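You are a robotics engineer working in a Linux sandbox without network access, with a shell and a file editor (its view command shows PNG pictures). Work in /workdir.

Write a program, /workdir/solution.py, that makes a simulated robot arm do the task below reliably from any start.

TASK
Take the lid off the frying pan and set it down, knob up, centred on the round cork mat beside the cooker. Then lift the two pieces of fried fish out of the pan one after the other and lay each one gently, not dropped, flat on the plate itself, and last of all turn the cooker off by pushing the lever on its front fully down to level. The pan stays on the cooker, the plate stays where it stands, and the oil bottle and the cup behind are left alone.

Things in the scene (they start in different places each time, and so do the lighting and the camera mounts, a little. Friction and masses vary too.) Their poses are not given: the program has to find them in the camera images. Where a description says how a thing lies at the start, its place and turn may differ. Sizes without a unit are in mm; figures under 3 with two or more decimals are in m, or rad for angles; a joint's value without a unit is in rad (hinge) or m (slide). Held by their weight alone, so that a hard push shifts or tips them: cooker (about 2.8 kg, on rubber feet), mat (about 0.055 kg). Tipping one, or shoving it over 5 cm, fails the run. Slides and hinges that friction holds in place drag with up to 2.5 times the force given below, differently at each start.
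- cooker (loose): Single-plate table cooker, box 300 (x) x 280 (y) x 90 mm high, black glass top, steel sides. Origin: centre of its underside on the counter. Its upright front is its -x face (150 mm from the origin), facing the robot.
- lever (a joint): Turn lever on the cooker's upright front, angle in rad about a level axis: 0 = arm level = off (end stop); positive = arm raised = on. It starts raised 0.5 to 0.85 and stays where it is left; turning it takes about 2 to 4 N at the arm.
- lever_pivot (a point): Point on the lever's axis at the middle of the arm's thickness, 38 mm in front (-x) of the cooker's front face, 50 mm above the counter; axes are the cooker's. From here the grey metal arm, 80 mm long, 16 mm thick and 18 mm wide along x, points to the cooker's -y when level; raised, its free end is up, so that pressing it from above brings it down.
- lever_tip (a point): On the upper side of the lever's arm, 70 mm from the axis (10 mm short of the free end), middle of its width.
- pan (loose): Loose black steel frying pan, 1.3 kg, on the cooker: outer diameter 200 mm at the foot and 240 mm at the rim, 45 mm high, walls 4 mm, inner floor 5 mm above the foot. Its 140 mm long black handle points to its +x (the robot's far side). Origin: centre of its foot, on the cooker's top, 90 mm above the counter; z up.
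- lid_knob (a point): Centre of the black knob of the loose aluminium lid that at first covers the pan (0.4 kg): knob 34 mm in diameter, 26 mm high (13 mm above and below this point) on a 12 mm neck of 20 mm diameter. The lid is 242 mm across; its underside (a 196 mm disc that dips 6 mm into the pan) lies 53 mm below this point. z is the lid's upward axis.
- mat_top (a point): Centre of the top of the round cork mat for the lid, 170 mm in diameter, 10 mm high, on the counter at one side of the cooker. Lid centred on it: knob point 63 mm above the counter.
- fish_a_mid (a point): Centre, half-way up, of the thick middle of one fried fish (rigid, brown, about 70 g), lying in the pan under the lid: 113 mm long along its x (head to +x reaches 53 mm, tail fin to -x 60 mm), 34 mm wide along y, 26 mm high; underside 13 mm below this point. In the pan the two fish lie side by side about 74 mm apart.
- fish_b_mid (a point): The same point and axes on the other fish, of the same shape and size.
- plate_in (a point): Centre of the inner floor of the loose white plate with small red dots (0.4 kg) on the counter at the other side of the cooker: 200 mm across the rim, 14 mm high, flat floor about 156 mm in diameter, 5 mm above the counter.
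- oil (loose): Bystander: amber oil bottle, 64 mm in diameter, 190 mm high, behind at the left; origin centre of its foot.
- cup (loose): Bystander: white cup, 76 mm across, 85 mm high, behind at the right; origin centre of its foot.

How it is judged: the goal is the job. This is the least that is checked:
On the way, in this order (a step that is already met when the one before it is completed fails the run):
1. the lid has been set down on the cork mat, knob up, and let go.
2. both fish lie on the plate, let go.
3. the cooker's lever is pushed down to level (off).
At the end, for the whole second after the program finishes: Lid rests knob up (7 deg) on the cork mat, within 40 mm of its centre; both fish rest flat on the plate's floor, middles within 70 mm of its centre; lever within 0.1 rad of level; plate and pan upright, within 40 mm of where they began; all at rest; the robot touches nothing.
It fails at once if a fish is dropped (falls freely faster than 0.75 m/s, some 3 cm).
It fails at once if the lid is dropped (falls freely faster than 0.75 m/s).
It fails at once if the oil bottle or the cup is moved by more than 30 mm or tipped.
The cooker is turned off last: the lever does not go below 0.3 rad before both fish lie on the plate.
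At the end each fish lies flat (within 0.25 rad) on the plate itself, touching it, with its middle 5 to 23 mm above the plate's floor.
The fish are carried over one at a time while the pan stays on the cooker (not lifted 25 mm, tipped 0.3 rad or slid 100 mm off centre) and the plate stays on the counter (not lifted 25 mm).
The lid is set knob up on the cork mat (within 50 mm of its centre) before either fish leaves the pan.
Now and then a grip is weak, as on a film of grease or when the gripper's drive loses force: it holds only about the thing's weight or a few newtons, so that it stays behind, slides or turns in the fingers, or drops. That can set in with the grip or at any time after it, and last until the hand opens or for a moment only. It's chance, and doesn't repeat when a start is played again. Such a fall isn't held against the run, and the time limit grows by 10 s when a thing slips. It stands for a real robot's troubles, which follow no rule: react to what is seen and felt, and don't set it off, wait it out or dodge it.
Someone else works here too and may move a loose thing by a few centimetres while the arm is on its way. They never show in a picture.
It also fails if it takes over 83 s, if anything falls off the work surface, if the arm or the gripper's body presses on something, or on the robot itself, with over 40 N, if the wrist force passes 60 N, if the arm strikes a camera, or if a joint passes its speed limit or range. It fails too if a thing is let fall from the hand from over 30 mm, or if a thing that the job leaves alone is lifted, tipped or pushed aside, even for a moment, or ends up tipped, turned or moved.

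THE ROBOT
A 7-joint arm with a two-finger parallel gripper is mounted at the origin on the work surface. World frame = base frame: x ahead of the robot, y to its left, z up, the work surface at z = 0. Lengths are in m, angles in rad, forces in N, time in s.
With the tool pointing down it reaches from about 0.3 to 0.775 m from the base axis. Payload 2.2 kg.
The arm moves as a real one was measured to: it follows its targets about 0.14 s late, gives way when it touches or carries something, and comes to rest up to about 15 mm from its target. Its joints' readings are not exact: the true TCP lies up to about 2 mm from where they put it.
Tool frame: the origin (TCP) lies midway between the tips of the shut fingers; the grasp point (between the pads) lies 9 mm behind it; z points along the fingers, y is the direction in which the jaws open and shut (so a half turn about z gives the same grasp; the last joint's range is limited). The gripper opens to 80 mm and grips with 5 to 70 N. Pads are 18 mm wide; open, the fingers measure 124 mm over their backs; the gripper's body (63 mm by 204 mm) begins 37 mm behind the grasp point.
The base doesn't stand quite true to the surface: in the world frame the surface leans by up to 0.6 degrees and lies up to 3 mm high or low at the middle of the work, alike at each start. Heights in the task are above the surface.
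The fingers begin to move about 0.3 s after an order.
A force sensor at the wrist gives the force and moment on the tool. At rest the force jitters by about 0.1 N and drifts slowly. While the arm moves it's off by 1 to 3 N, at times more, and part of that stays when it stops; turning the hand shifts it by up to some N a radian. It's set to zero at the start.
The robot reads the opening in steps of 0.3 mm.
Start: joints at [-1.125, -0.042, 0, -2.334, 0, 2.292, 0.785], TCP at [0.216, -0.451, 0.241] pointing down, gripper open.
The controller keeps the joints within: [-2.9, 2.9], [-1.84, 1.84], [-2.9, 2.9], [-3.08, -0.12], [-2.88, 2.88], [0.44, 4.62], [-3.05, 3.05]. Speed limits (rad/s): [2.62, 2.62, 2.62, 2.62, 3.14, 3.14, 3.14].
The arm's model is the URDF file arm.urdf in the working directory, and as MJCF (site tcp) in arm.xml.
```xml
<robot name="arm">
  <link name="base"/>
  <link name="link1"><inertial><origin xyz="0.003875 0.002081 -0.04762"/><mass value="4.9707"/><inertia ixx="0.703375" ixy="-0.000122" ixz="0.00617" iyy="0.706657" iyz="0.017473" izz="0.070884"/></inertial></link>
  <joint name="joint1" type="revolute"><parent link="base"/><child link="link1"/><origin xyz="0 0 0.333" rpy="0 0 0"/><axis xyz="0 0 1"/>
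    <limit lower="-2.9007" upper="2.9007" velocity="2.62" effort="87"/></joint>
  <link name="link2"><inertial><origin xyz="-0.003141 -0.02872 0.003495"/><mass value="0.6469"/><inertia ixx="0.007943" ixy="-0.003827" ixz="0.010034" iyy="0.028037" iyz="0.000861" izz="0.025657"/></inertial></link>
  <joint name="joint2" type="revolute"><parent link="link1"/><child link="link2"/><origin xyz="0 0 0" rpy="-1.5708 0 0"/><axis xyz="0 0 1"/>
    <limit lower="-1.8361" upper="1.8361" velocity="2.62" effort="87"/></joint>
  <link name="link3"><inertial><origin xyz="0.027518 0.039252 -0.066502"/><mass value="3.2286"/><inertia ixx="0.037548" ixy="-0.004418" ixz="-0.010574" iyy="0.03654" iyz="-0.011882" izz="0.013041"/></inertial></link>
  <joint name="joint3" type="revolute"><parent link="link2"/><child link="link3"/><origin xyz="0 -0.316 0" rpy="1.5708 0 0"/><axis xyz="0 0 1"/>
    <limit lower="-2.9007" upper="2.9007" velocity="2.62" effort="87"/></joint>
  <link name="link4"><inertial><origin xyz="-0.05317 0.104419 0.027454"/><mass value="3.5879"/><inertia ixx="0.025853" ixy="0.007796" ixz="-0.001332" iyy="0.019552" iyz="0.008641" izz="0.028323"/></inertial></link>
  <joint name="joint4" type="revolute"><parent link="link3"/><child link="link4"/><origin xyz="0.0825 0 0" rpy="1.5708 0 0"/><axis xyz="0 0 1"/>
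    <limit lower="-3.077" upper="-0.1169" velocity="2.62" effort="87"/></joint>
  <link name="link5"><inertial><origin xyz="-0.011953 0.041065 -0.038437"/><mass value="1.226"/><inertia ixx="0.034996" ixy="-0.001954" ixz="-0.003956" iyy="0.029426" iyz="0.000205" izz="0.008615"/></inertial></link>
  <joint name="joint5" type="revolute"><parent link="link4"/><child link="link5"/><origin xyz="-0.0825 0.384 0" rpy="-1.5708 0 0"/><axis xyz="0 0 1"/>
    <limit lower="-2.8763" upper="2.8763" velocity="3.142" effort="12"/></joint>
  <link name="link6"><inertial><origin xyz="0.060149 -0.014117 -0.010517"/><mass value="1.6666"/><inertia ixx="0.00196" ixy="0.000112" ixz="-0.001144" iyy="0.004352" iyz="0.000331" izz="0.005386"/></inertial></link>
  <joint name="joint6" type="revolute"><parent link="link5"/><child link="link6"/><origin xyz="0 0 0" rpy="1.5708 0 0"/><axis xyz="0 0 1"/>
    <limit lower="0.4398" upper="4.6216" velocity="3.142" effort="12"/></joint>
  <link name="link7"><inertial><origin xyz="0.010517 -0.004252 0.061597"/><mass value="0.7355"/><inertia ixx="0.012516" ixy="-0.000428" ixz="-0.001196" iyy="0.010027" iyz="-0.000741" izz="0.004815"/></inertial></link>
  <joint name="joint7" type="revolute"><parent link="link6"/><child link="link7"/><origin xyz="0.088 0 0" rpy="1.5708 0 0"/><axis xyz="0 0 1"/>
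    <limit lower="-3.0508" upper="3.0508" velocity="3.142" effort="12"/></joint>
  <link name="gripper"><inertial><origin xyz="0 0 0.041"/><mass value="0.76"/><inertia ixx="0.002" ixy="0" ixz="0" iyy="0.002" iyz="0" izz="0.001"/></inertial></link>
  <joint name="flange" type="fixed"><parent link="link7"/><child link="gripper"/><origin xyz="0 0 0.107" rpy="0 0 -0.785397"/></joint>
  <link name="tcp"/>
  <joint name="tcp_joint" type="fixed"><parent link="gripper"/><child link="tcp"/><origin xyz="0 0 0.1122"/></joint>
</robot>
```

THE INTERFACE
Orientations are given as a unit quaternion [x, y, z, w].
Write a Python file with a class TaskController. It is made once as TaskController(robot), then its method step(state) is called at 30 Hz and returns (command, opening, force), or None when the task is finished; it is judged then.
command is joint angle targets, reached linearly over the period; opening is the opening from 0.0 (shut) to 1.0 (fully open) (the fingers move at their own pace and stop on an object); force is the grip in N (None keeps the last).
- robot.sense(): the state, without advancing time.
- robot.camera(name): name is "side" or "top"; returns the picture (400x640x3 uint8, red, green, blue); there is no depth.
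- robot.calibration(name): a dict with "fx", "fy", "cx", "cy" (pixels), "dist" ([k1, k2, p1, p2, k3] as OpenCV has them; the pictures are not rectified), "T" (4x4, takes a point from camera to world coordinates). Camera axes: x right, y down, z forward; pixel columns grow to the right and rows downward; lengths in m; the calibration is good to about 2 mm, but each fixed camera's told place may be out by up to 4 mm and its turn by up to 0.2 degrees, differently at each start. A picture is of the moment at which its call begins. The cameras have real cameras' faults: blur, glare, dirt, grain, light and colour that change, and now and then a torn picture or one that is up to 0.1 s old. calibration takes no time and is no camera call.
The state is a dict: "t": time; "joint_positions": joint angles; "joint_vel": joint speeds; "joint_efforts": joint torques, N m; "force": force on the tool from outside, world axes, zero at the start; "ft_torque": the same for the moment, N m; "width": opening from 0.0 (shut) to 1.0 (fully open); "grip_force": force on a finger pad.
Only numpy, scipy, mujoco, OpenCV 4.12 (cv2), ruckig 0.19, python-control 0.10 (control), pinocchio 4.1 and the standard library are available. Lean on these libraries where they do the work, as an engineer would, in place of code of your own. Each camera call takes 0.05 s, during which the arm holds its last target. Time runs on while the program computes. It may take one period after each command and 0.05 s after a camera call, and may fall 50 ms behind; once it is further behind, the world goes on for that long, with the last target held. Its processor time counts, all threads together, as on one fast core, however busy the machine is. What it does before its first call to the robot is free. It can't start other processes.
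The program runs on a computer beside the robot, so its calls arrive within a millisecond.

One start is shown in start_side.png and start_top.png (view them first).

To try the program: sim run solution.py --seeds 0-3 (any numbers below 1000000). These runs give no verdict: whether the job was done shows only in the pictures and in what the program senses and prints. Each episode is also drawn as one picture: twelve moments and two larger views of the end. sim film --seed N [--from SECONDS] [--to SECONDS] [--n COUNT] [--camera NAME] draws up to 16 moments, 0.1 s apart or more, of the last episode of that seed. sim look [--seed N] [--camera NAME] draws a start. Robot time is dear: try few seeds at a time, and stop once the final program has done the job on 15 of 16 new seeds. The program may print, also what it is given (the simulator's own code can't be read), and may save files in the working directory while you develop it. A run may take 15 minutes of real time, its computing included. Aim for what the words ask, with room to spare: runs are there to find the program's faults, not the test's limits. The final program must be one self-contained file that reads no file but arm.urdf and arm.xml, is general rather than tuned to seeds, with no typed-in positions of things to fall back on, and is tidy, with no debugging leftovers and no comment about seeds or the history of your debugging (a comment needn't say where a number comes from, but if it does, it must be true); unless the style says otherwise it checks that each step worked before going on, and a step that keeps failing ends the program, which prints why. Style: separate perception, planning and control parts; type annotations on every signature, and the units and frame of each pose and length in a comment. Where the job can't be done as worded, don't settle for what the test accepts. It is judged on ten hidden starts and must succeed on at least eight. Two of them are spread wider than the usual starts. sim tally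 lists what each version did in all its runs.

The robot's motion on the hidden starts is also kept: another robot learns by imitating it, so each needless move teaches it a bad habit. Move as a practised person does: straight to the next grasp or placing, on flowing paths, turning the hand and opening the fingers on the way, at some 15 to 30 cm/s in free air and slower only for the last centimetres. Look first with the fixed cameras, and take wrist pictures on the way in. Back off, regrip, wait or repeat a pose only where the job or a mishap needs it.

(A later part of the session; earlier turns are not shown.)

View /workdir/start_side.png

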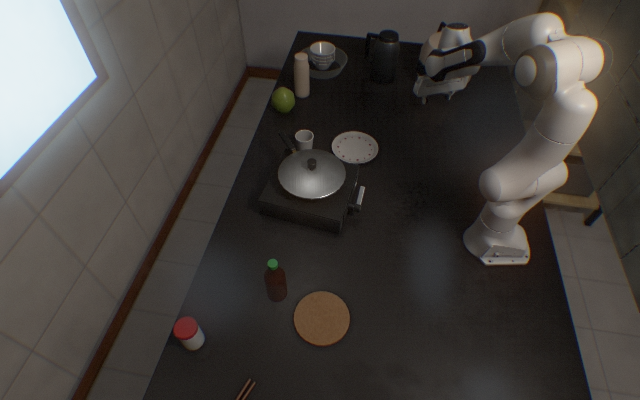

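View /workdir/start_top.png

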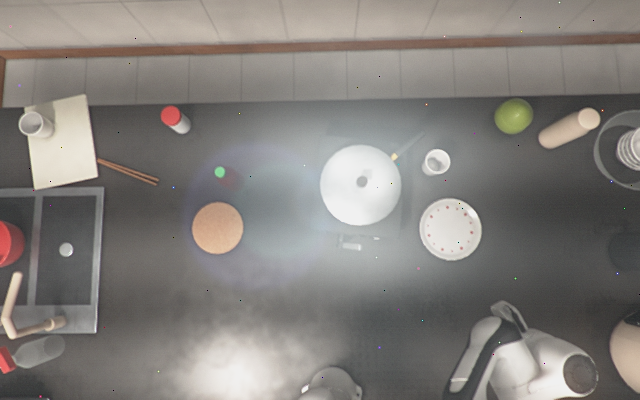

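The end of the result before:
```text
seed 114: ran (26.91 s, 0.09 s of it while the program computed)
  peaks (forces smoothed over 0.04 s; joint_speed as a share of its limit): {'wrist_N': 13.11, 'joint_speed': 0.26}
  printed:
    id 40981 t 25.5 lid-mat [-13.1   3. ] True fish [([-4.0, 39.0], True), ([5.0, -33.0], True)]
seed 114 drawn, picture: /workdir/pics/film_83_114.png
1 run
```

```bash
cd /workdir && python - <<'EOF'
import pickle,numpy as np,sys
sys.path.insert(0,'.')
import solution as S
K=S.Kinematics()
d=pickle.load(open('data/run40981.pkl','rb'))
for st,c,r,due in d['log']:
    p=K.forward(st['joint_positions'])[0]
    if c and r[2]<0.05 and 13<st['t']<22: print('%.2f w %.1f g %.1f f %s refz %.1f z %.1f'%(st['t'],st['width']*80,st['grip_force'],st['force'].round(1),r[2]*1e3,p[2]*1e3),round(c[1],2))
EOF
```

```text
13.62 w 33.6 g 20.0 f [-3.6 -0.1 -0.5] refz 47.1 z 55.5 0.0
13.66 w 33.6 g 20.0 f [-3.4 -0.6 -0.8] refz 42.6 z 50.9 0.0
13.69 w 33.6 g 20.0 f [-2.1  1.2 -0.4] refz 38.3 z 46.1 0.0
13.72 w 33.6 g 20.0 f [-2.   0.4  0.1] refz 34.2 z 41.3 0.0
13.76 w 33.6 g 20.0 f [-1.5  0.3 -1.3] refz 30.6 z 36.7 0.0
13.79 w 33.6 g 20.0 f [-1.4  0.7 -2.1] refz 27.5 z 32.4 0.0
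13.82 w 33.6 g 20.0 f [-0.9  1.5 -2. ] refz 24.9 z 28.6 0.0
13.86 w 33.6 g 20.0 f [-1.3  1.4 -2.1] refz 22.9 z 25.4 0.0
13.89 w 33.6 g 20.0 f [-1.4  1.6 -1.3] refz 21.3 z 22.9 0.0
13.93 w 33.6 g 20.0 f [-1.3  1.4 -1.3] refz 20.0 z 21.1 0.0
13.96 w 33.6 g 20.0 f [-1.2  2.  -1.2] refz 19.0 z 19.9 0.0
13.99 w 33.6 g 20.0 f [-1.1  2.3 -0.8] refz 18.2 z 19.1 0.0
14.03 w 33.6 g 20.0 f [-1.2  1.7 -0.7] refz 17.4 z 18.7 0.0
14.06 w 33.6 g 20.0 f [-0.8  1.6 -0.8] refz 16.7 z 18.5 0.0
14.09 w 33.6 g 20.0 f [-1.   1.5 -0.5] refz 15.9 z 18.2 0.0
14.12 w 33.6 g 20.0 f [-1.   1.6 -0.5] refz 15.2 z 17.9 0.0
14.16 w 33.6 g 20.0 f [-0.8  1.7 -0.6] refz 14.5 z 17.5 0.0
14.19 w 33.6 g 20.0 f [-1.   1.7 -0.4] refz 13.7 z 16.9 0.0
14.22 w 33.6 g 20.0 f [-1.2  1.6 -0.3] refz 13.0 z 16.2 0.0
14.26 w 33.6 g 20.0 f [-1.   1.9  0.1] refz 12.3 z 15.4 0.0
14.29 w 33.6 g 20.0 f [-1.1  2.1 -0.3] refz 11.5 z 14.5 0.0
14.32 w 33.6 g 20.0 f [-1.1  1.7 -0.4] refz 10.8 z 13.6 0.0
14.36 w 33.6 g 20.0 f [-1.   1.6 -0.4] refz 10.1 z 12.6 0.0
14.39 w 33.6 g 20.0 f [-1.   1.8 -0.4] refz 9.3 z 11.6 0.0
14.43 w 33.6 g 20.0 f [-0.9  1.7 -0.7] refz 8.6 z 10.5 0.0
14.46 w 33.6 g 20.0 f [-1.2  1.4 -0.9] refz 7.9 z 9.5 0.0
14.49 w 33.6 g 20.0 f [-2.1  1.8  1.4] refz 7.1 z 8.9 0.0
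14.53 w 33.6 g 20.0 f [-1.4  1.3 -0.4] refz 6.4 z 9.1 0.0
14.56 w 33.6 g 20.0 f [-4.1  3.4 10.4] refz 5.7 z 8.9 0.0
14.59 w 33.6 g 20.0 f [-1.4  1.6  0.1] refz 4.9 z 9.0 0.0
14.62 w 33.6 g 20.0 f [-1.2  1.9  1.8] refz 4.2 z 8.9 0.0
14.66 w 33.6 g 20.0 f [-2.5  3.   5.9] refz 3.5 z 8.9 0.0
14.69 w 33.6 g 20.0 f [-2.6  3.3  6.5] refz 3.5 z 8.9 0.57
14.72 w 33.6 g 20.0 f [-2.4  3.1  5.4] refz 3.5 z 8.9 0.57
15.06 w 37.1 g 0.0 f [-1.2  1.8 -0.1] refz 3.5 z 9.3 0.57
15.09 w 39.9 g 0.0 f [-1.3  1.8  0.2] refz 3.7 z 9.3 0.57
15.12 w 42.7 g 0.0 f [-1.3  1.8  0.1] refz 4.2 z 9.2 0.57
15.16 w 44.0 g 0.0 f [-1.3  2.  -0.4] refz 5.2 z 9.1 0.57
15.19 w 44.9 g 0.0 f [-0.9  1.6 -0.1] refz 6.7 z 9.1 0.57
15.22 w 45.2 g 0.0 f [-1.   1.7 -0.6] refz 8.9 z 9.2 0.57
15.26 w 45.5 g 0.0 f [-1.   1.5 -1.3] refz 11.7 z 9.7 0.57
15.29 w 45.5 g 0.0 f [-1.   1.9 -1.3] refz 15.2 z 10.7 0.57
15.32 w 45.5 g 0.0 f [-1.4  2.3 -1. ] refz 19.4 z 12.4 0.57
15.36 w 45.5 g 0.0 f [-0.8  1.5 -2.1] refz 24.1 z 14.9 0.57
15.39 w 45.5 g 0.0 f [-0.9  1.6 -1.7] refz 29.3 z 18.2 0.57
15.43 w 45.5 g 0.0 f [-0.6  2.  -2. ] refz 34.8 z 22.4 0.57
15.46 w 45.5 g 0.0 f [-0.7  2.2 -1.9] refz 40.3 z 27.4 0.57
15.49 w 45.5 g 0.0 f [-1.4  1.1 -1.9] refz 45.7 z 32.9 0.81
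20.27 w 33.6 g 20.0 f [-3.3  0.1 -1. ] refz 45.7 z 54.6 0.0
20.31 w 33.6 g 20.0 f [-2.2  0.8 -1.7] refz 41.1 z 49.7 0.0
20.34 w 33.6 g 20.0 f [-2.2  1.  -0.4] refz 36.8 z 44.9 0.0
20.38 w 33.6 g 20.0 f [-1.8  1.1 -1.2] refz 32.9 z 40.1 0.0
20.41 w 33.6 g 20.0 f [-1.   0.7 -1.7] refz 29.5 z 35.7 0.0
20.44 w 33.6 g 20.0 f [-2.2  1.4 -1.5] refz 26.6 z 31.7 0.0
20.48 w 33.6 g 20.0 f [-1.7  1.6 -1.7] refz 24.3 z 28.2 0.0
20.51 w 33.6 g 20.0 f [-1.3  2.  -2.3] refz 22.4 z 25.4 0.0
20.54 w 33.6 g 20.0 f [-1.1  2.4 -1.8] refz 21.0 z 23.2 0.0
20.57 w 33.6 g 20.0 f [-1.5  2.1 -2.2] refz 19.8 z 21.7 0.0
20.61 w 33.6 g 20.0 f [-0.9  1.7 -2.1] refz 18.9 z 20.6 0.0
20.64 w 33.6 g 20.0 f [-1.2  1.7 -1.5] refz 18.1 z 19.9 0.0
20.68 w 33.6 g 20.0 f [-1.3  1.9 -1. ] refz 17.4 z 19.5 0.0
20.71 w 33.6 g 20.0 f [-1.   1.8 -0.9] refz 16.7 z 19.1 0.0
20.74 w 33.6 g 20.0 f [-1.1  1.8 -0.8] refz 15.9 z 18.8 0.0
20.77 w 33.6 g 20.0 f [-0.8  1.8 -0.8] refz 15.2 z 18.3 0.0
20.81 w 33.6 g 20.0 f [-1.2  1.8 -0.9] refz 14.5 z 17.7 0.0
20.84 w 33.6 g 20.0 f [-1.6  1.6 -1. ] refz 13.7 z 17.0 0.0
20.88 w 33.6 g 20.0 f [-1.4  2.  -1.2] refz 13.0 z 16.2 0.0
20.91 w 33.6 g 20.0 f [-1.2  1.8 -0.3] refz 12.3 z 15.3 0.0
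20.94 w 33.6 g 20.0 f [-1.6  1.9 -0.6] refz 11.5 z 14.4 0.0
20.98 w 33.6 g 20.0 f [-1.   2.5 -0.6] refz 10.8 z 13.4 0.0
21.01 w 33.6 g 20.0 f [-1.3  1.9 -0.9] refz 10.1 z 12.4 0.0
21.04 w 33.6 g 20.0 f [-0.8  2.  -1.6] refz 9.3 z 11.3 0.0
21.07 w 33.6 g 20.0 f [-1.   1.3 -1.2] refz 8.6 z 10.3 0.0
21.11 w 33.6 g 20.0 f [-10.2   9.1  29.8] refz 8.6 z 9.4 0.57
21.14 w 33.6 g 20.0 f [-0.6  1.5 -1. ] refz 8.6 z 9.7 0.57
21.48 w 37.1 g 0.0 f [-1.3  1.8 -0.2] refz 8.7 z 15.9 0.57
21.51 w 39.9 g 0.0 f [-0.8  1.6  0.1] refz 8.9 z 15.9 0.57
21.54 w 42.7 g 0.0 f [-1.3  2.  -0.4] refz 9.4 z 15.7 0.57
21.57 w 44.0 g 0.0 f [-1.5  1.7 -0.4] refz 10.3 z 15.5 0.57
21.61 w 44.9 g 0.0 f [-1.1  1.6 -0.1] refz 11.8 z 15.4 0.57
21.64 w 45.2 g 0.0 f [-1.3  2.  -1. ] refz 14.0 z 15.4 0.57
21.68 w 45.5 g 0.0 f [-1.3  2.1 -1.3] refz 16.8 z 15.7 0.57
21.71 w 45.5 g 0.0 f [-1.   2.4 -1.3] refz 20.3 z 16.7 0.57
21.74 w 45.5 g 0.0 f [-1.3  2.2 -1.6] refz 24.5 z 18.4 0.57
21.77 w 45.5 g 0.0 f [-1.8  1.1 -2.5] refz 29.2 z 20.9 0.57
21.81 w 45.5 g 0.0 f [-1.3  2.3 -1.7] refz 34.2 z 24.3 0.57
21.84 w 45.5 g 0.0 f [-2.6  2.  -2.1] refz 39.4 z 28.5 0.57
21.88 w 45.5 g 0.0 f [-3.   1.  -1.8] refz 44.6 z 33.3 0.57
21.91 w 45.5 g 0.0 f [-2.1  0.5 -1. ] refz 49.4 z 38.5 0.0
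```

```bash
cd /workdir && sim tally | tail -2; cat dev/fin.py | head -30; python - <<'EOF'
import pickle,glob,numpy as np,sys,os
sys.path.insert(0,'.')
import solution as S
K=S.Kinematics()
for f in sorted(glob.glob('data/run*.pkl'),key=os.path.getmtime):
    n=int(f[8:-4]); d=pickle.load(open(f,'rb'))
    try:
        P=sum((pickle.load(open(f'data/pics{n}_{i}.pkl','rb')) for i in range(0,d['n'],30)),[])
    except Exception as e: print(n,e); continue
    cams={k:S.Camera(k,d['cal'][k]) for k in S.CAMERAS}
    V=lambda p:S.View(cams[p[1]],p[2],K.blockers(p[3],p[4]*.08,None))
    v0=[V(P[0]),V(P[3])]; v1=[V(P[-2]),V(P[-1])]
    sc=S.survey(v0); out=[]
    items=[('plate',S.PLATE,sc.plate.pose)]+[('cup' if r==S.CUP_RADIUS else 'oil',S.CUP if r==S.CUP_RADIUS else S.BOTTLE,S.make_pose(p)) for p,r,t in sc.bystanders]
    for nm,o,p in items:
        a=S.fit(v0[:1],o,p);b=S.fit(v1[:1],o,a.pose); out.append('%s %.1f'%(nm,1e3*S.level_distance(a.pose,b.pose)))
    b=S.fit(v1,S.PAN,sc.pan.pose); out.append('pan-lid0 %s'%((b.pose-sc.pan.pose)[:2]*1e3).round(1))
    print(n,*out)
EOF
```

```text
version 14, solution.py as it stands: 16 runs, on seeds 100-115; peak wrist force 20 N, highest fall 2 mm, largest shift of a thing to be left alone 4 mm
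version 15, dev/logged.py: 1 runs, on seeds 114; peak wrist force 13 N, highest fall 2 mm, largest shift of a thing to be left alone 0 mm
import sys,cv2,numpy as np;from ld import load
exec(open('solution.py').read());rows=[[],[]]
for a in sys.argv[1:]:
    n,T=a.split(':');R=load(n);pan=[e for e in R['ev'] if e[1]=='pan'][-1][4]
    for j,cam in enumerate(CAMERAS):
        ps=sorted((p for p in R['pics'] if p[1]==cam),key=lambda p:abs(p[0]-float(T)))[:2];im=np.mean([p[2] for p in ps],0).astype('u1')
        u=Camera(cam,R['cal'][cam]).project(pan[None,None,:3])[0,0].astype(int)-65
        rows[j].append(cv2.resize(im[u[1]:u[1]+130,u[0]:u[0]+130,::-1],None,fx=3.8,fy=3.8,interpolation=cv2.INTER_CUBIC))
cv2.imwrite('pics/z.png',np.vstack([np.hstack(r) for r in rows]))
47648 'n'
36958 'n'
85906 plate 0.7 oil 0.2 cup 0.8 pan-lid0 [ 0.5 -1.3]
6818 plate 0.5 oil 0.2 cup 0.2 pan-lid0 [-0.5  1.3]
3398 plate 0.9 oil 0.2 cup 0.2 pan-lid0 [ 1.2 -0.8]
8229 plate 0.8 oil 0.0 cup 0.4 pan-lid0 [-2.  1.]
76954 plate 0.4 oil 0.0 cup 0.0 pan-lid0 [ 0.  -1.8]
85094 plate 0.2 oil 0.2 cup 0.6 pan-lid0 [0.2 0.5]
75901 plate 0.2 oil 12.5 cup 0.0 pan-lid0 [ 0.  -0.3]
70678 plate 0.8 oil 0.2 cup 0.0 pan-lid0 [ 0.8 -2.3]
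74655 plate 0.3 oil 0.4 cup 0.0 pan-lid0 [ 0.5 -0.5]
78872 plate 0.0 oil 0.2 cup 0.2 pan-lid0 [ 1.2 -2.5]
4962 plate 0.0 oil 0.0 cup 0.2 pan-lid0 [ 1.  -2.3]
77138 plate 0.2 oil 0.2 cup 0.0 pan-lid0 [-0.2 -0.8]
78685 plate 0.2 oil 0.0 cup 0.6 pan-lid0 [ 0.2 -1.5]
84342 plate 0.0 oil 0.2 cup 0.0 pan-lid0 [ 0.5 -0.8]
12702 plate 0.2 oil 0.2 cup 0.2 pan-lid0 [ 1.5 -0.5]
23661 plate 5.3 oil 0.2 cup 1.5 pan-lid0 [ 1.5 -0.3]
74975 plate 0.0 oil 0.0 cup 0.0 pan-lid0 [ 0. -2.]
40981 plate 0.0 oil 0.0 cup 0.0 pan-lid0 [ 0.2 -1.3]
```

```bash
cd /workdir && cat > dev/shift.py <<'EOF'
import pickle,glob,numpy as np,sys,os
sys.path.insert(0,'.')
import solution as S
K=S.Kinematics()
n=int(sys.argv[1]); what=sys.argv[2]
d=pickle.load(open(f'data/run{n}.pkl','rb'))
P=sum((pickle.load(open(f'data/pics{n}_{i}.pkl','rb')) for i in range(0,d['n'],30)),[])
cams={k:S.Camera(k,d['cal'][k]) for k in S.CAMERAS}
V=lambda p:S.View(cams[p[1]],p[2],K.blockers(p[3],p[4]*.08,{'lid':S.LID,'fish':S.FISH,None:None}[p[5]]))
sc=S.survey([V(P[0]),V(P[3])])
print('lid',sc.lid.pose[:2].round(3),'mat',sc.mat.pose[:2].round(3),'plate',sc.plate.pose[:2].round(3),sc.bystanders)
o,p={'plate':(S.PLATE,sc.plate.pose),'oil':(S.BOTTLE,S.make_pose(sc.bystanders[0][0]))}[what]
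for q in P:
    s=S.search([V(q)],o,p,(.03,.03))
    if s.in_view>.4: print('%.1f'%q[0],q[1],((s.pose-p)[:2]*1e3).round(1),'%.2f %.2f'%(s.quality,s.in_view),q[5],K.pose(q[3])[:4].round(3))
EOF
python dev/shift.py 75901 oil; python dev/shift.py 23661 plate; python - <<'EOF'
import pickle,numpy as np,sys
sys.path.insert(0,'.')
import solution as S
K=S.Kinematics()
d=pickle.load(open('data/run23661.pkl','rb'))
for st,c,r,due in d['log']:
    p=K.forward(st['joint_positions'])[0]
    if c and r[2]<0.035 and 13<st['t']<23: print('%.2f w %.1f f %s ref %s err %s'%(st['t'],st['width']*80,st['force'].round(1),(r[:3]*1e3).round(1),((p-r[:3])*1e3).round(1)),round(c[1],2))
EOF
```

```text
lid [0.614 0.123] mat [ 0.415 -0.283] plate [0.506 0.455] [(array([0.6895 , 0.33975, 0.182  ]), 0.032, 0.19), (array([ 0.68125, -0.34025,  0.085  ]), 0.038, 0.085)]
0.1 top [0.5 3.3] 0.85 1.00 None [ 0.216 -0.451  0.241 -1.125]
0.1 top [0.5 3.5] 0.85 1.00 None [ 0.216 -0.451  0.241 -1.125]
0.1 top [0.5 3.5] 0.85 1.00 None [ 0.216 -0.451  0.241 -1.125]
0.2 side [ 0.  -3.5] 0.84 1.00 None [ 0.216 -0.451  0.241 -1.125]
0.2 side [ 0.2 -4. ] 0.84 1.00 None [ 0.216 -0.451  0.241 -1.125]
0.3 side [ 0.2 -4.5] 0.84 1.00 None [ 0.216 -0.451  0.241 -1.125]
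0.8 side [ 0.2 -4. ] 0.84 1.00 None [ 0.216 -0.451  0.241 -1.125]
1.3 top [0.8 3.5] 0.85 1.00 None [ 0.277 -0.364  0.254 -0.889]
1.8 side [ 0.  -3.7] 0.84 1.00 None [ 0.349 -0.26   0.26  -0.603]
2.2 top [0.8 3.5] 0.85 1.00 None [ 0.422 -0.152  0.258 -0.309]
2.7 side [ 0.  -3.5] 0.84 1.00 None [ 0.497 -0.045  0.246 -0.026]
3.0 side [ 0.2 -3.7] 0.84 1.00 None [0.536 0.01  0.237 0.119]
3.2 side [ 0.  -3.8] 0.85 1.00 None [0.574 0.064 0.228 0.195]
3.5 side [ 0.2 -3.7] 0.84 1.00 None [0.607 0.113 0.209 0.199]
5.1 top [0.8 3.5] 0.85 1.00 lid [0.59  0.078 0.208 0.197]
5.6 top [0.5 3.3] 0.85 1.00 lid [ 0.534 -0.04   0.206  0.198]
6.1 top [0.8 3.5] 0.85 1.00 lid [ 0.476 -0.158  0.17   0.198]
6.3 top [0.5 3.5] 0.85 1.00 lid [ 0.45  -0.212  0.139  0.198]
7.6 top [0.5 3.3] 0.85 1.00 lid [ 0.416 -0.283  0.052  0.198]
7.6 top [0.5 3.3] 0.85 1.00 lid [ 0.416 -0.283  0.053  0.198]
7.7 top [0.5 3.3] 0.85 1.00 lid [ 0.416 -0.283  0.053  0.198]
7.7 side [-0.2 -4.5] 0.84 1.00 lid [ 0.416 -0.283  0.053  0.198]
7.8 side [ 0.5 -4.2] 0.84 1.00 lid [ 0.416 -0.283  0.053  0.198]
7.8 side [ 0.7 -4.5] 0.83 1.00 lid [ 0.416 -0.283  0.053  0.198]
8.5 side [ 0.  -3.7] 0.84 1.00 None [ 0.426 -0.263  0.108  0.106]
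9.0 top [0.8 3.5] 0.85 1.00 None [ 0.477 -0.143  0.134 -0.287]
9.5 side [ 0.  -3.8] 0.84 1.00 None [ 0.527 -0.025  0.161 -0.687]
9.8 side [ 0.  -3.8] 0.85 1.00 None [ 0.555  0.037  0.161 -0.872]
10.0 side [-0.5 -3.7] 0.85 1.00 None [ 0.579  0.09   0.156 -0.918]
11.6 top [0.5 3.5] 0.85 1.00 fish [ 0.581  0.112  0.164 -0.92 ]
12.1 side [ 0.  -4.2] 0.83 1.00 fish [ 0.565  0.234  0.168 -0.921]
12.6 side [ 0.7 -4.5] 0.83 1.00 fish [ 0.548  0.354  0.145 -0.922]
12.8 side [ 0.  -4.7] 0.83 1.00 fish [ 0.541  0.409  0.104 -0.921]
13.1 top [0.8 3.5] 0.85 1.00 fish [ 0.534  0.46   0.066 -0.921]
13.8 top [0.8 3.5] 0.85 1.00 fish [ 0.532  0.475  0.014 -0.921]
13.9 top [0.5 3.5] 0.85 1.00 fish [ 0.532  0.476  0.014 -0.921]
13.9 top [0.5 3.5] 0.85 1.00 fish [ 0.532  0.476  0.015 -0.921]
14.0 side [-0.5 -3.2] 0.83 1.00 fish [ 0.533  0.476  0.017 -0.921]
14.0 side [-0.2 -3.2] 0.84 1.00 fish [ 0.533  0.477  0.018 -0.921]
14.1 side [-0.2 -4.5] 0.84 1.00 fish [ 0.533  0.477  0.019 -0.921]
14.8 side [-0.2 -3.5] 0.83 1.00 None [ 0.542  0.45   0.08  -0.906]
15.3 top [0.5 3.3] 0.84 1.00 None [ 0.574  0.354  0.161 -0.845]
15.5 top [5.  2.2] 0.80 0.50 None [ 0.594  0.293  0.169 -0.806]
15.8 top [2.2 8.7] 0.75 0.43 None [ 0.617  0.229  0.168 -0.766]
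16.0 side [ 0.  -4.3] 0.84 1.00 None [ 0.638  0.167  0.165 -0.742]
16.3 side [-0.2 -4.5] 0.84 1.00 None [ 0.647  0.138  0.137 -0.741]
16.4 side [-0.2 -4. ] 0.84 1.00 None [ 0.647  0.139  0.113 -0.74 ]
16.6 side [ 0.2 -3.7] 0.84 1.00 None [ 0.648  0.139  0.11  -0.74 ]
16.7 side [ 0.  -3.8] 0.84 1.00 None [ 0.648  0.139  0.135 -0.739]
16.9 side [-0.5 -3.3] 0.84 1.00 None [ 0.646  0.139  0.163 -0.691]
17.1 side [-0.2 -3.2] 0.83 1.00 None [ 0.63   0.149  0.163 -0.412]
17.4 side [ 0.2 -4.5] 0.84 1.00 None [ 0.617  0.163  0.158 -0.086]
17.5 side [-0.2 -3.3] 0.84 1.00 None [0.608 0.171 0.16  0.107]
17.8 side [ 0.  -3.5] 0.83 1.00 None [0.592 0.198 0.155 0.337]
17.9 side [-0.2 -3.7] 0.84 1.00 None [0.588 0.207 0.133 0.365]
18.2 side [-0.2 -3.5] 0.84 1.00 None [0.589 0.206 0.138 0.359]
18.4 side [-0.5 -4.2] 0.84 1.00 None [0.59  0.208 0.165 0.292]
18.6 side [-0.5 -4.3] 0.84 1.00 None [ 0.6    0.215  0.169 -0.006]
18.9 side [ 0.  -3.5] 0.84 1.00 None [ 0.624  0.212  0.162 -0.275]
19.0 side [-0.2 -3.3] 0.83 1.00 None [ 0.63   0.211  0.144 -0.322]
19.2 side [-0.8 -3.7] 0.83 1.00 None [ 0.631  0.211  0.133 -0.322]
19.3 side [-1.  -3.5] 0.83 1.00 None [ 0.633  0.212  0.154 -0.332]
19.6 side [-0.5 -3.2] 0.82 1.00 None [ 0.648  0.238  0.207 -0.505]
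19.7 side [ 0.  -3.5] 0.82 1.00 None [ 0.66   0.272  0.217 -0.664]
20.0 side [-2.2  0.5] 0.69 1.00 None [ 0.694  0.315  0.207 -0.796]
20.2 side [-2. -1.] 0.65 1.00 None [ 0.726  0.328  0.203 -0.786]
20.5 side [-5.   2.3] 0.70 0.72 None [ 0.725  0.328  0.152 -0.786]
22.8 side [-4.  21.5] 0.65 0.45 None [ 0.724  0.329  0.101 -0.778]
25.6 top [ 1.2 16. ] 0.85 1.00 None [ 0.454  0.081  0.197 -0.778]
25.6 top [ 1.2 16. ] 0.85 1.00 None [ 0.454  0.081  0.197 -0.778]
25.7 top [ 1.2 16. ] 0.85 1.00 None [ 0.454  0.081  0.197 -0.778]
25.7 side [0.8 8.5] 0.85 1.00 None [ 0.454  0.081  0.197 -0.778]
25.8 side [0.2 8.5] 0.85 1.00 None [ 0.454  0.081  0.197 -0.778]
25.8 side [0.5 8.8] 0.85 1.00 None [ 0.454  0.081  0.197 -0.778]
26.2 top [ 0.8 16. ] 0.85 1.00 None [ 0.474  0.085  0.197 -0.777]
26.5 side [0.5 8.8] 0.84 1.00 None [ 0.536  0.101  0.186 -0.769]
26.7 side [0.8 8.2] 0.84 1.00 None [ 0.598  0.121  0.172 -0.755]
27.0 side [0.8 9.2] 0.83 1.00 None [ 0.644  0.137  0.151 -0.748]
27.1 side [0.8 8.2] 0.84 1.00 None [ 0.648  0.138  0.127 -0.748]
27.4 side [ 0.2 10. ] 0.84 1.00 None [ 0.649  0.138  0.132 -0.748]
27.5 side [0.5 9.5] 0.83 1.00 None [ 0.651  0.145  0.16  -0.75 ]
27.8 side [0.5 8.8] 0.84 1.00 None [ 0.645  0.181  0.17  -0.58 ]
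28.0 side [0.2 8.5] 0.84 1.00 None [ 0.634  0.201  0.165 -0.299]
28.3 side [1. 8.] 0.85 1.00 None [ 0.631  0.208  0.13  -0.24 ]
28.7 top [ 1.2 16. ] 0.85 1.00 None [ 0.634  0.21   0.114 -0.24 ]
28.7 top [ 1.2 16. ] 0.85 1.00 None [ 0.634  0.21   0.114 -0.24 ]
28.8 top [ 1.2 16. ] 0.85 1.00 None [ 0.634  0.21   0.114 -0.24 ]
28.8 side [0.5 9.5] 0.85 1.00 None [ 0.634  0.21   0.114 -0.24 ]
28.9 side [0.8 8.2] 0.84 1.00 None [ 0.634  0.21   0.114 -0.24 ]
28.9 side [0.2 8.5] 0.84 1.00 None [ 0.634  0.21   0.114 -0.24 ]
30.9 top [ 0.8 16. ] 0.85 1.00 None [ 0.459  0.033  0.197 -0.235]
31.0 top [ 0.8 16. ] 0.85 1.00 None [ 0.459  0.033  0.197 -0.235]
31.1 top [ 0.8 16. ] 0.85 1.00 None [ 0.459  0.033  0.197 -0.235]
31.1 side [0.8 7.8] 0.85 1.00 None [ 0.459  0.033  0.197 -0.235]
31.1 side [0.5 8.8] 0.85 1.00 None [ 0.459  0.033  0.197 -0.235]
31.2 side [0.2 9.2] 0.85 1.00 None [ 0.459  0.033  0.197 -0.235]
31.6 top [ 1.2 15.8] 0.85 1.00 None [ 0.472  0.037  0.198 -0.283]
31.8 side [0.8 7.8] 0.84 1.00 None [ 0.526  0.066  0.189 -0.451]
32.1 side [0.8 8.5] 0.84 1.00 None [ 0.583  0.101  0.176 -0.631]
32.3 side [1. 8.] 0.84 1.00 None [ 0.635  0.133  0.161 -0.74 ]
34.0 top [ 0.8 16. ] 0.84 1.00 fish [ 0.644  0.148  0.165 -0.753]
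34.5 side [1. 8.] 0.84 1.00 fish [ 0.58   0.257  0.169 -0.748]
35.0 side [0.8 8.5] 0.84 1.00 fish [ 0.523  0.352  0.119 -0.745]
35.2 side [0.8 8.5] 0.84 1.00 fish [ 0.495  0.399  0.08  -0.743]
36.1 top [ 0.8 16. ] 0.85 1.00 fish [ 0.481  0.426  0.013 -0.743]
36.2 top [ 0.8 16. ] 0.85 1.00 fish [ 0.481  0.426  0.013 -0.743]
36.2 top [ 0.8 16. ] 0.85 1.00 fish [ 0.481  0.427  0.014 -0.743]
36.3 side [0.8 8.5] 0.84 1.00 fish [ 0.482  0.427  0.016 -0.743]
36.3 side [0.8 8.5] 0.85 1.00 fish [ 0.482  0.427  0.017 -0.743]
36.4 side [0.2 9.3] 0.84 1.00 fish [ 0.483  0.428  0.018 -0.743]
37.1 top [ 0.8 16. ] 0.85 1.00 None [ 0.473  0.399  0.07  -0.652]
37.6 top [ 1.2 15.8] 0.85 1.00 None [ 0.449  0.271  0.129 -0.314]
37.9 side [0.5 8.8] 0.84 1.00 None [ 0.434  0.208  0.145 -0.151]
40.5 top [ 1.2 15.8] 0.85 1.00 None [ 0.419  0.108  0.111 -0.089]
40.6 side [0.5 8.8] 0.85 1.00 None [ 0.419  0.108  0.112 -0.089]
lid [0.682 0.113] mat [ 0.572 -0.306] plate [0.539 0.43 ] [(array([0.719  , 0.38625, 0.182  ]), 0.032, 0.19), (array([ 0.72325, -0.29275,  0.085  ]), 0.038, 0.085)]
0.1 top [0. 0.] 0.84 1.00 None [ 0.216 -0.451  0.241 -1.125]
0.1 top [0. 0.] 0.84 1.00 None [ 0.216 -0.451  0.241 -1.125]
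0.1 top [0. 0.] 0.84 1.00 None [ 0.216 -0.451  0.241 -1.125]
0.2 side [0. 0.] 0.86 1.00 None [ 0.216 -0.451  0.241 -1.125]
0.2 side [0. 0.] 0.86 1.00 None [ 0.216 -0.451  0.241 -1.125]
0.3 side [0. 0.] 0.87 1.00 None [ 0.216 -0.451  0.241 -1.125]
0.7 side [0. 0.] 0.86 1.00 None [ 0.216 -0.451  0.241 -1.125]
1.2 top [0. 0.] 0.84 1.00 None [ 0.279 -0.376  0.253 -0.922]
1.7 side [0. 0.] 0.86 1.00 None [ 0.358 -0.279  0.261 -0.656]
2.2 top [0. 0.] 0.85 1.00 None [ 0.442 -0.178  0.261 -0.386]
2.7 side [0. 0.] 0.86 1.00 None [ 0.525 -0.077  0.251 -0.122]
3.2 side [0. 0.] 0.87 1.00 None [0.607 0.023 0.235 0.13 ]
3.4 side [0. 0.] 0.87 1.00 None [0.649 0.074 0.224 0.166]
5.2 top [0. 0.] 0.85 1.00 lid [0.666 0.062 0.205 0.162]
5.7 top [0. 0.] 0.85 1.00 lid [ 0.629 -0.064  0.205  0.164]
6.2 top [0. 0.] 0.85 1.00 lid [ 0.589 -0.196  0.187  0.165]
6.5 side [0. 0.] 0.87 1.00 lid [ 0.57  -0.258  0.169  0.165]
6.7 side [0. 0.] 0.87 1.00 lid [ 0.557 -0.303  0.145  0.164]
7.0 side [0. 0.] 0.87 1.00 lid [ 0.557 -0.304  0.1    0.168]
8.0 top [0. 0.] 0.85 1.00 lid [ 0.557 -0.306  0.053  0.165]
8.0 top [-0.2  0.2] 0.85 1.00 lid [ 0.557 -0.306  0.053  0.165]
8.1 top [0. 0.] 0.85 1.00 lid [ 0.557 -0.306  0.053  0.165]
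8.1 side [0. 0.] 0.87 1.00 lid [ 0.557 -0.306  0.053  0.165]
8.2 side [0. 0.] 0.87 1.00 lid [ 0.557 -0.306  0.053  0.165]
8.2 side [0. 0.] 0.87 1.00 lid [ 0.557 -0.306  0.053  0.165]
9.0 side [0. 0.] 0.87 1.00 None [ 0.566 -0.282  0.109  0.133]
9.5 top [0. 0.] 0.85 1.00 None [ 0.602 -0.158  0.136  0.017]
9.9 side [0. 0.] 0.87 1.00 None [ 0.637 -0.035  0.162 -0.103]
10.2 side [0. 0.] 0.87 1.00 None [ 0.657  0.03   0.161 -0.15 ]
12.1 top [0. 0.] 0.85 1.00 fish [ 0.669  0.089  0.164 -0.158]
12.5 side [0. 0.] 0.87 1.00 fish [ 0.63   0.206  0.166 -0.152]
13.0 side [ 0.  -0.2] 0.87 1.00 fish [ 0.59   0.32   0.139 -0.146]
13.3 side [ 1.  -0.5] 0.87 0.73 fish [ 0.571  0.378  0.106 -0.143]
13.5 side [-0.2  0.3] 0.87 0.60 fish [ 0.553  0.433  0.075 -0.142]
14.5 top [-0.7 -0.7] 0.85 0.60 fish [ 0.544  0.464  0.014 -0.142]
14.6 top [-0.7 -0.7] 0.85 0.60 fish [ 0.544  0.464  0.014 -0.142]
14.6 top [-0.7 -0.7] 0.84 0.62 fish [ 0.544  0.464  0.014 -0.142]
15.5 top [-1.2 -1.5] 0.85 0.60 None [ 0.554  0.442  0.07  -0.138]
16.5 side [0. 0.] 0.87 1.00 None [ 0.652  0.219  0.16  -0.101]
18.5 side [0. 0.] 0.87 1.00 fish [ 0.677  0.163  0.167 -0.099]
18.9 side [0. 0.] 0.87 1.00 fish [ 0.611  0.271  0.156 -0.121]
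19.2 side [ 0.  -0.2] 0.87 0.93 fish [ 0.582  0.315  0.12  -0.134]
19.4 side [ 0.  -0.2] 0.88 0.75 fish [ 0.552  0.362  0.082 -0.141]
21.0 side [ 0.5 -0.3] 0.87 0.77 fish [ 0.535  0.394  0.005 -0.142]
21.1 side [ 0.5 -0.2] 0.86 0.77 fish [ 0.535  0.394  0.005 -0.142]
21.1 side [ 0.5 -0.3] 0.86 0.77 fish [ 0.535  0.394  0.005 -0.142]
22.3 side [1.  4.8] 0.87 1.00 None [ 0.516  0.26   0.124 -0.011]
25.4 top [0.5 5.3] 0.85 1.00 None [0.497 0.07  0.111 0.098]
25.4 side [0.8 5. ] 0.87 1.00 None [0.497 0.07  0.111 0.098]
13.77 w 33.6 f [ 1.7  3.4 -1.1] ref [543.4 462.8  32.8] err [-0.5 -0.1  7. ] 0.0
13.80 w 33.6 f [ 1.4  2.3 -1.5] ref [543.3 463.   29.4] err [-0.4 -0.   5.9] 0.0
13.83 w 33.6 f [ 2.1  2.4 -2.2] ref [543.3 463.   26.6] err [-0.3 -0.1  4.7] 0.0
13.87 w 33.6 f [ 1.9  2.5 -1.8] ref [543.3 463.   24.2] err [-0.3 -0.3  3.5] 0.0
13.90 w 33.6 f [ 1.7  2.4 -1.6] ref [543.3 463.   22.4] err [-0.3 -0.3  2.5] 0.0
13.93 w 33.6 f [ 1.   2.9 -1.5] ref [543.3 463.   21. ] err [-0.3 -0.3  1.7] 0.0
13.97 w 33.6 f [ 1.2  2.9 -1.3] ref [543.3 463.   19.8] err [-0.2 -0.3  1.3] 0.0
14.00 w 33.6 f [ 1.4  2.5 -1.1] ref [543.3 463.   18.9] err [-0.2 -0.2  1.2] 0.0
14.03 w 33.6 f [ 1.3  2.7 -0.9] ref [543.3 463.   18.1] err [-0.1 -0.1  1.3] 0.0
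14.07 w 33.6 f [ 1.4  2.4 -0.5] ref [543.3 463.   17.4] err [ 0.  -0.1  1.6] 0.0
14.10 w 33.6 f [ 1.1  3.  -0.4] ref [543.3 463.   16.7] err [ 0.  -0.   2.1] 0.0
14.13 w 33.6 f [ 1.4  2.7 -0.5] ref [543.3 463.   15.9] err [ 0.  -0.   2.5] 0.0
14.17 w 33.6 f [1.6 2.7 0.3] ref [543.3 463.   15.2] err [ 0.  -0.1  2.8] 0.0
14.20 w 33.6 f [ 1.6  2.8 -0. ] ref [543.3 463.   14.5] err [-0.  -0.1  2.9] 0.0
14.23 w 33.6 f [1.3 2.6 0.2] ref [543.3 463.   13.7] err [-0.1 -0.1  3. ] 0.0
14.27 w 33.6 f [ 1.1  2.6 -0.3] ref [543.3 463.   13. ] err [-0.1 -0.2  2.9] 0.0
14.30 w 33.6 f [ 1.2  2.6 -0.5] ref [543.3 463.   12.3] err [-0.2 -0.2  2.8] 0.0
14.33 w 33.6 f [ 1.   2.5 -0.3] ref [543.3 463.   11.5] err [-0.2 -0.3  2.6] 0.0
14.37 w 33.6 f [1.8 3.9 0.3] ref [543.3 463.   10.8] err [ 0. -0.  3.] 0.0
14.40 w 33.6 f [1.3 2.7 0.1] ref [543.3 463.   10.1] err [0.3 0.2 3.8] 0.0
14.43 w 33.6 f [1.1 2.8 0.1] ref [543.3 463.    9.3] err [0.4 0.3 4.4] 0.0
14.47 w 33.6 f [-1.2  1.7  6.8] ref [543.3 463.    8.6] err [0.6 0.5 5.1] 0.0
14.50 w 33.6 f [-0.6  1.9  5.7] ref [543.3 463.    8.6] err [0.7 0.6 5.1] 0.57
14.53 w 33.6 f [-0.1  2.   4.5] ref [543.3 463.    8.6] err [0.9 0.7 5.1] 0.57
14.87 w 37.1 f [1.  2.5 0.3] ref [543.3 463.    8.7] err [1.3 1.1 6.3] 0.57
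14.90 w 39.9 f [1.2 2.7 0.1] ref [543.3 463.    8.9] err [1.3 1.1 6.1] 0.57
14.93 w 42.7 f [1.1 2.8 0. ] ref [543.3 463.    9.4] err [1.2 1.  5.4] 0.57
14.97 w 44.0 f [ 1.   2.5 -0. ] ref [543.3 463.   10.3] err [1.2 1.  4.4] 0.57
15.00 w 44.9 f [ 1.3  2.6 -0.1] ref [543.3 463.   11.8] err [1.1 0.9 2.8] 0.57
15.03 w 45.2 f [ 1.3  2.5 -0.4] ref [543.3 463.   14. ] err [1.2 0.9 0.8] 0.57
15.07 w 45.5 f [ 1.3  2.7 -0.5] ref [543.3 463.   16.8] err [ 1.2  1.  -1.6] 0.57
15.10 w 45.5 f [ 1.   2.  -0.7] ref [543.3 463.   20.3] err [ 1.2  1.  -4.1] 0.57
15.13 w 45.5 f [ 1.1  2.3 -1.2] ref [543.3 463.   24.5] err [ 1.1  1.  -6.5] 0.57
15.17 w 45.5 f [ 1.1  2.4 -1.6] ref [543.4 462.8  29.2] err [ 1.   1.1 -8.7] 0.57
15.20 w 45.5 f [ 1.   2.1 -2.4] ref [543.6 462.4  34.4] err [  0.8   1.6 -10.5] 0.57
19.70 w 33.6 f [-0.3  2.7 -0.2] ref [533.5 392.4  34.6] err [-1.3 -0.3  8.1] 0.0
19.73 w 33.6 f [ 0.5  2.9 -0.9] ref [533.3 392.7  30.9] err [-1.4 -0.1  7.2] 0.0
19.77 w 33.6 f [ 1.9  2.1 -1.1] ref [533.3 392.8  27.7] err [-1.3 -0.2  6.1] 0.0
19.80 w 33.6 f [ 2.4  1.8 -1.2] ref [533.3 392.8  25.1] err [-1.  -0.5  5. ] 0.0
19.83 w 33.6 f [ 2.1  2.3 -1.2] ref [533.3 392.8  23. ] err [-0.7 -0.8  4. ] 0.0
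19.87 w 33.6 f [ 1.7  2.2 -1.4] ref [533.3 392.8  21.3] err [-0.5 -0.9  3.2] 0.0
19.90 w 33.6 f [ 1.2  2.9 -1.2] ref [533.3 392.8  20. ] err [-0.4 -0.8  2.6] 0.0
19.93 w 33.6 f [ 1.1  2.6 -1.2] ref [533.3 392.8  19. ] err [-0.3 -0.7  2.3] 0.0
19.97 w 33.6 f [ 1.5  2.8 -0.6] ref [533.3 392.8  18.2] err [-0.2 -0.7  2.2] 0.0
20.00 w 33.6 f [ 1.1  2.8 -0.6] ref [533.3 392.8  17.4] err [-0.1 -0.6  2.3] 0.0
20.03 w 33.6 f [ 1.1  2.6 -0.4] ref [533.3 392.8  16.7] err [-0.1 -0.6  2.5] 0.0
20.07 w 33.6 f [ 0.7  2.5 -0.2] ref [533.3 392.8  15.9] err [-0.1 -0.6  2.8] 0.0
20.10 w 33.6 f [ 1.   3.  -0.7] ref [533.3 392.8  15.2] err [-0.2 -0.6  3. ] 0.0
20.13 w 33.6 f [ 1.   2.9 -0.1] ref [533.3 392.8  14.5] err [-0.2 -0.7  3.1] 0.0
20.17 w 33.6 f [ 1.2  3.  -0. ] ref [533.3 392.8  13.7] err [-0.3 -0.7  3.1] 0.0
20.20 w 33.6 f [1.2 3.2 0.2] ref [533.3 392.8  13. ] err [-0.4 -0.8  2.9] 0.0
20.23 w 33.6 f [ 1.3  3.3 -0.2] ref [533.3 392.8  12.3] err [-0.4 -0.8  2.8] 0.0
20.27 w 33.6 f [ 1.8  3.1 -0.6] ref [533.3 392.8  11.5] err [-0.4 -0.8  2.5] 0.0
20.30 w 33.6 f [ 1.2  2.6 -0.8] ref [533.3 392.8  10.8] err [-0.5 -0.9  2.2] 0.0
20.33 w 33.6 f [1.  2.2 1. ] ref [533.3 392.8  10.1] err [-0.4 -0.8  2. ] 0.0
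20.37 w 33.6 f [1.1 2.1 1.5] ref [533.3 392.8   9.3] err [-0.3 -0.8  1.9] 0.0
20.40 w 33.6 f [0.8 2.3 1.2] ref [533.3 392.8   8.6] err [-0.1 -0.6  2.1] 0.0
20.43 w 33.6 f [1.3 2.6 1. ] ref [533.3 392.8   7.9] err [ 0.  -0.5  2.3] 0.0
20.47 w 33.6 f [1.3 2.1 1.3] ref [533.3 392.8   7.1] err [ 0.2 -0.4  2.6] 0.0
20.50 w 33.6 f [1.1 2.4 1.5] ref [533.3 392.8   6.4] err [ 0.4 -0.3  3. ] 0.0
20.53 w 33.6 f [1.3 2.4 2. ] ref [533.3 392.8   5.7] err [ 0.5 -0.2  3.3] 0.0
20.57 w 33.6 f [1.2 2.  1.8] ref [533.3 392.8   4.9] err [ 0.6 -0.1  3.6] 0.0
20.60 w 33.6 f [0.9 1.9 1.7] ref [533.3 392.8   4.2] err [ 0.7 -0.   3.8] 0.0
20.63 w 33.6 f [1.1 1.8 1.8] ref [533.3 392.8   3.5] err [ 0.7 -0.   4. ] 0.0
20.67 w 33.6 f [1.1 2.  1.9] ref [533.3 392.8   2.8] err [0.7 0.  4. ] 0.0
20.70 w 33.6 f [1.5 2.2 2.2] ref [533.3 392.8   2.1] err [0.8 0.  4. ] 0.0
20.73 w 33.6 f [1.2 2.2 2. ] ref [533.3 392.8   1.4] err [0.7 0.  3.8] 0.0
20.77 w 33.6 f [1.9 3.  1. ] ref [533.3 392.8   0.9] err [1.3 0.4 4.3] 0.0
20.80 w 33.6 f [0.4 1.6 6.9] ref [5.333e+02 3.928e+02 4.000e-01] err [1.5 0.6 4.7] 0.0
20.83 w 33.6 f [1.1 2.2 3.5] ref [5.333e+02 3.928e+02 4.000e-01] err [1.8 0.9 4.7] 0.57
20.87 w 33.6 f [1.3 2.4 3.2] ref [5.333e+02 3.928e+02 4.000e-01] err [1.9 1.  4.7] 0.57
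21.20 w 37.1 f [1.1 0.9 1.9] ref [5.333e+02 3.928e+02 4.000e-01] err [1.9 1.1 4.8] 0.57
21.23 w 39.9 f [1.2 1.1 2. ] ref [533.3 392.8   0.6] err [1.9 1.  4.6] 0.57
21.27 w 42.7 f [1.4 1.4 2.2] ref [533.3 392.8   1.1] err [1.9 1.  4. ] 0.57
21.30 w 44.3 f [1.1 1.4 2.3] ref [533.3 392.8   2.1] err [1.9 1.  3.1] 0.57
21.33 w 45.2 f [1.5 1.4 1.5] ref [533.3 392.8   3.6] err [1.9 1.  1.6] 0.57
21.37 w 45.5 f [ 1.4  2.6 -0.3] ref [533.3 392.8   5.7] err [ 1.8  0.9 -0.3] 0.57
21.40 w 45.8 f [ 1.1  2.4 -0.6] ref [533.3 392.8   8.6] err [ 1.6  0.9 -2.7] 0.57
21.43 w 45.8 f [ 1.5  2.6 -0.8] ref [533.3 392.8  12.1] err [ 1.3  0.8 -5.3] 0.57
21.47 w 45.8 f [ 1.2  2.4 -1. ] ref [533.3 392.8  16.2] err [ 1.1  0.8 -7.8] 0.57
21.50 w 45.8 f [ 0.8  2.6 -1.9] ref [533.3 392.7  21. ] err [  0.9   0.7 -10.1] 0.57
21.53 w 45.8 f [ 0.4  3.  -0.9] ref [533.2 392.6  26.3] err [  0.7   0.9 -12. ] 0.57
21.57 w 45.8 f [ 0.6  1.9 -1.2] ref [533.2 392.2  31.9] err [  0.7   1.3 -13.4] 0.57
```

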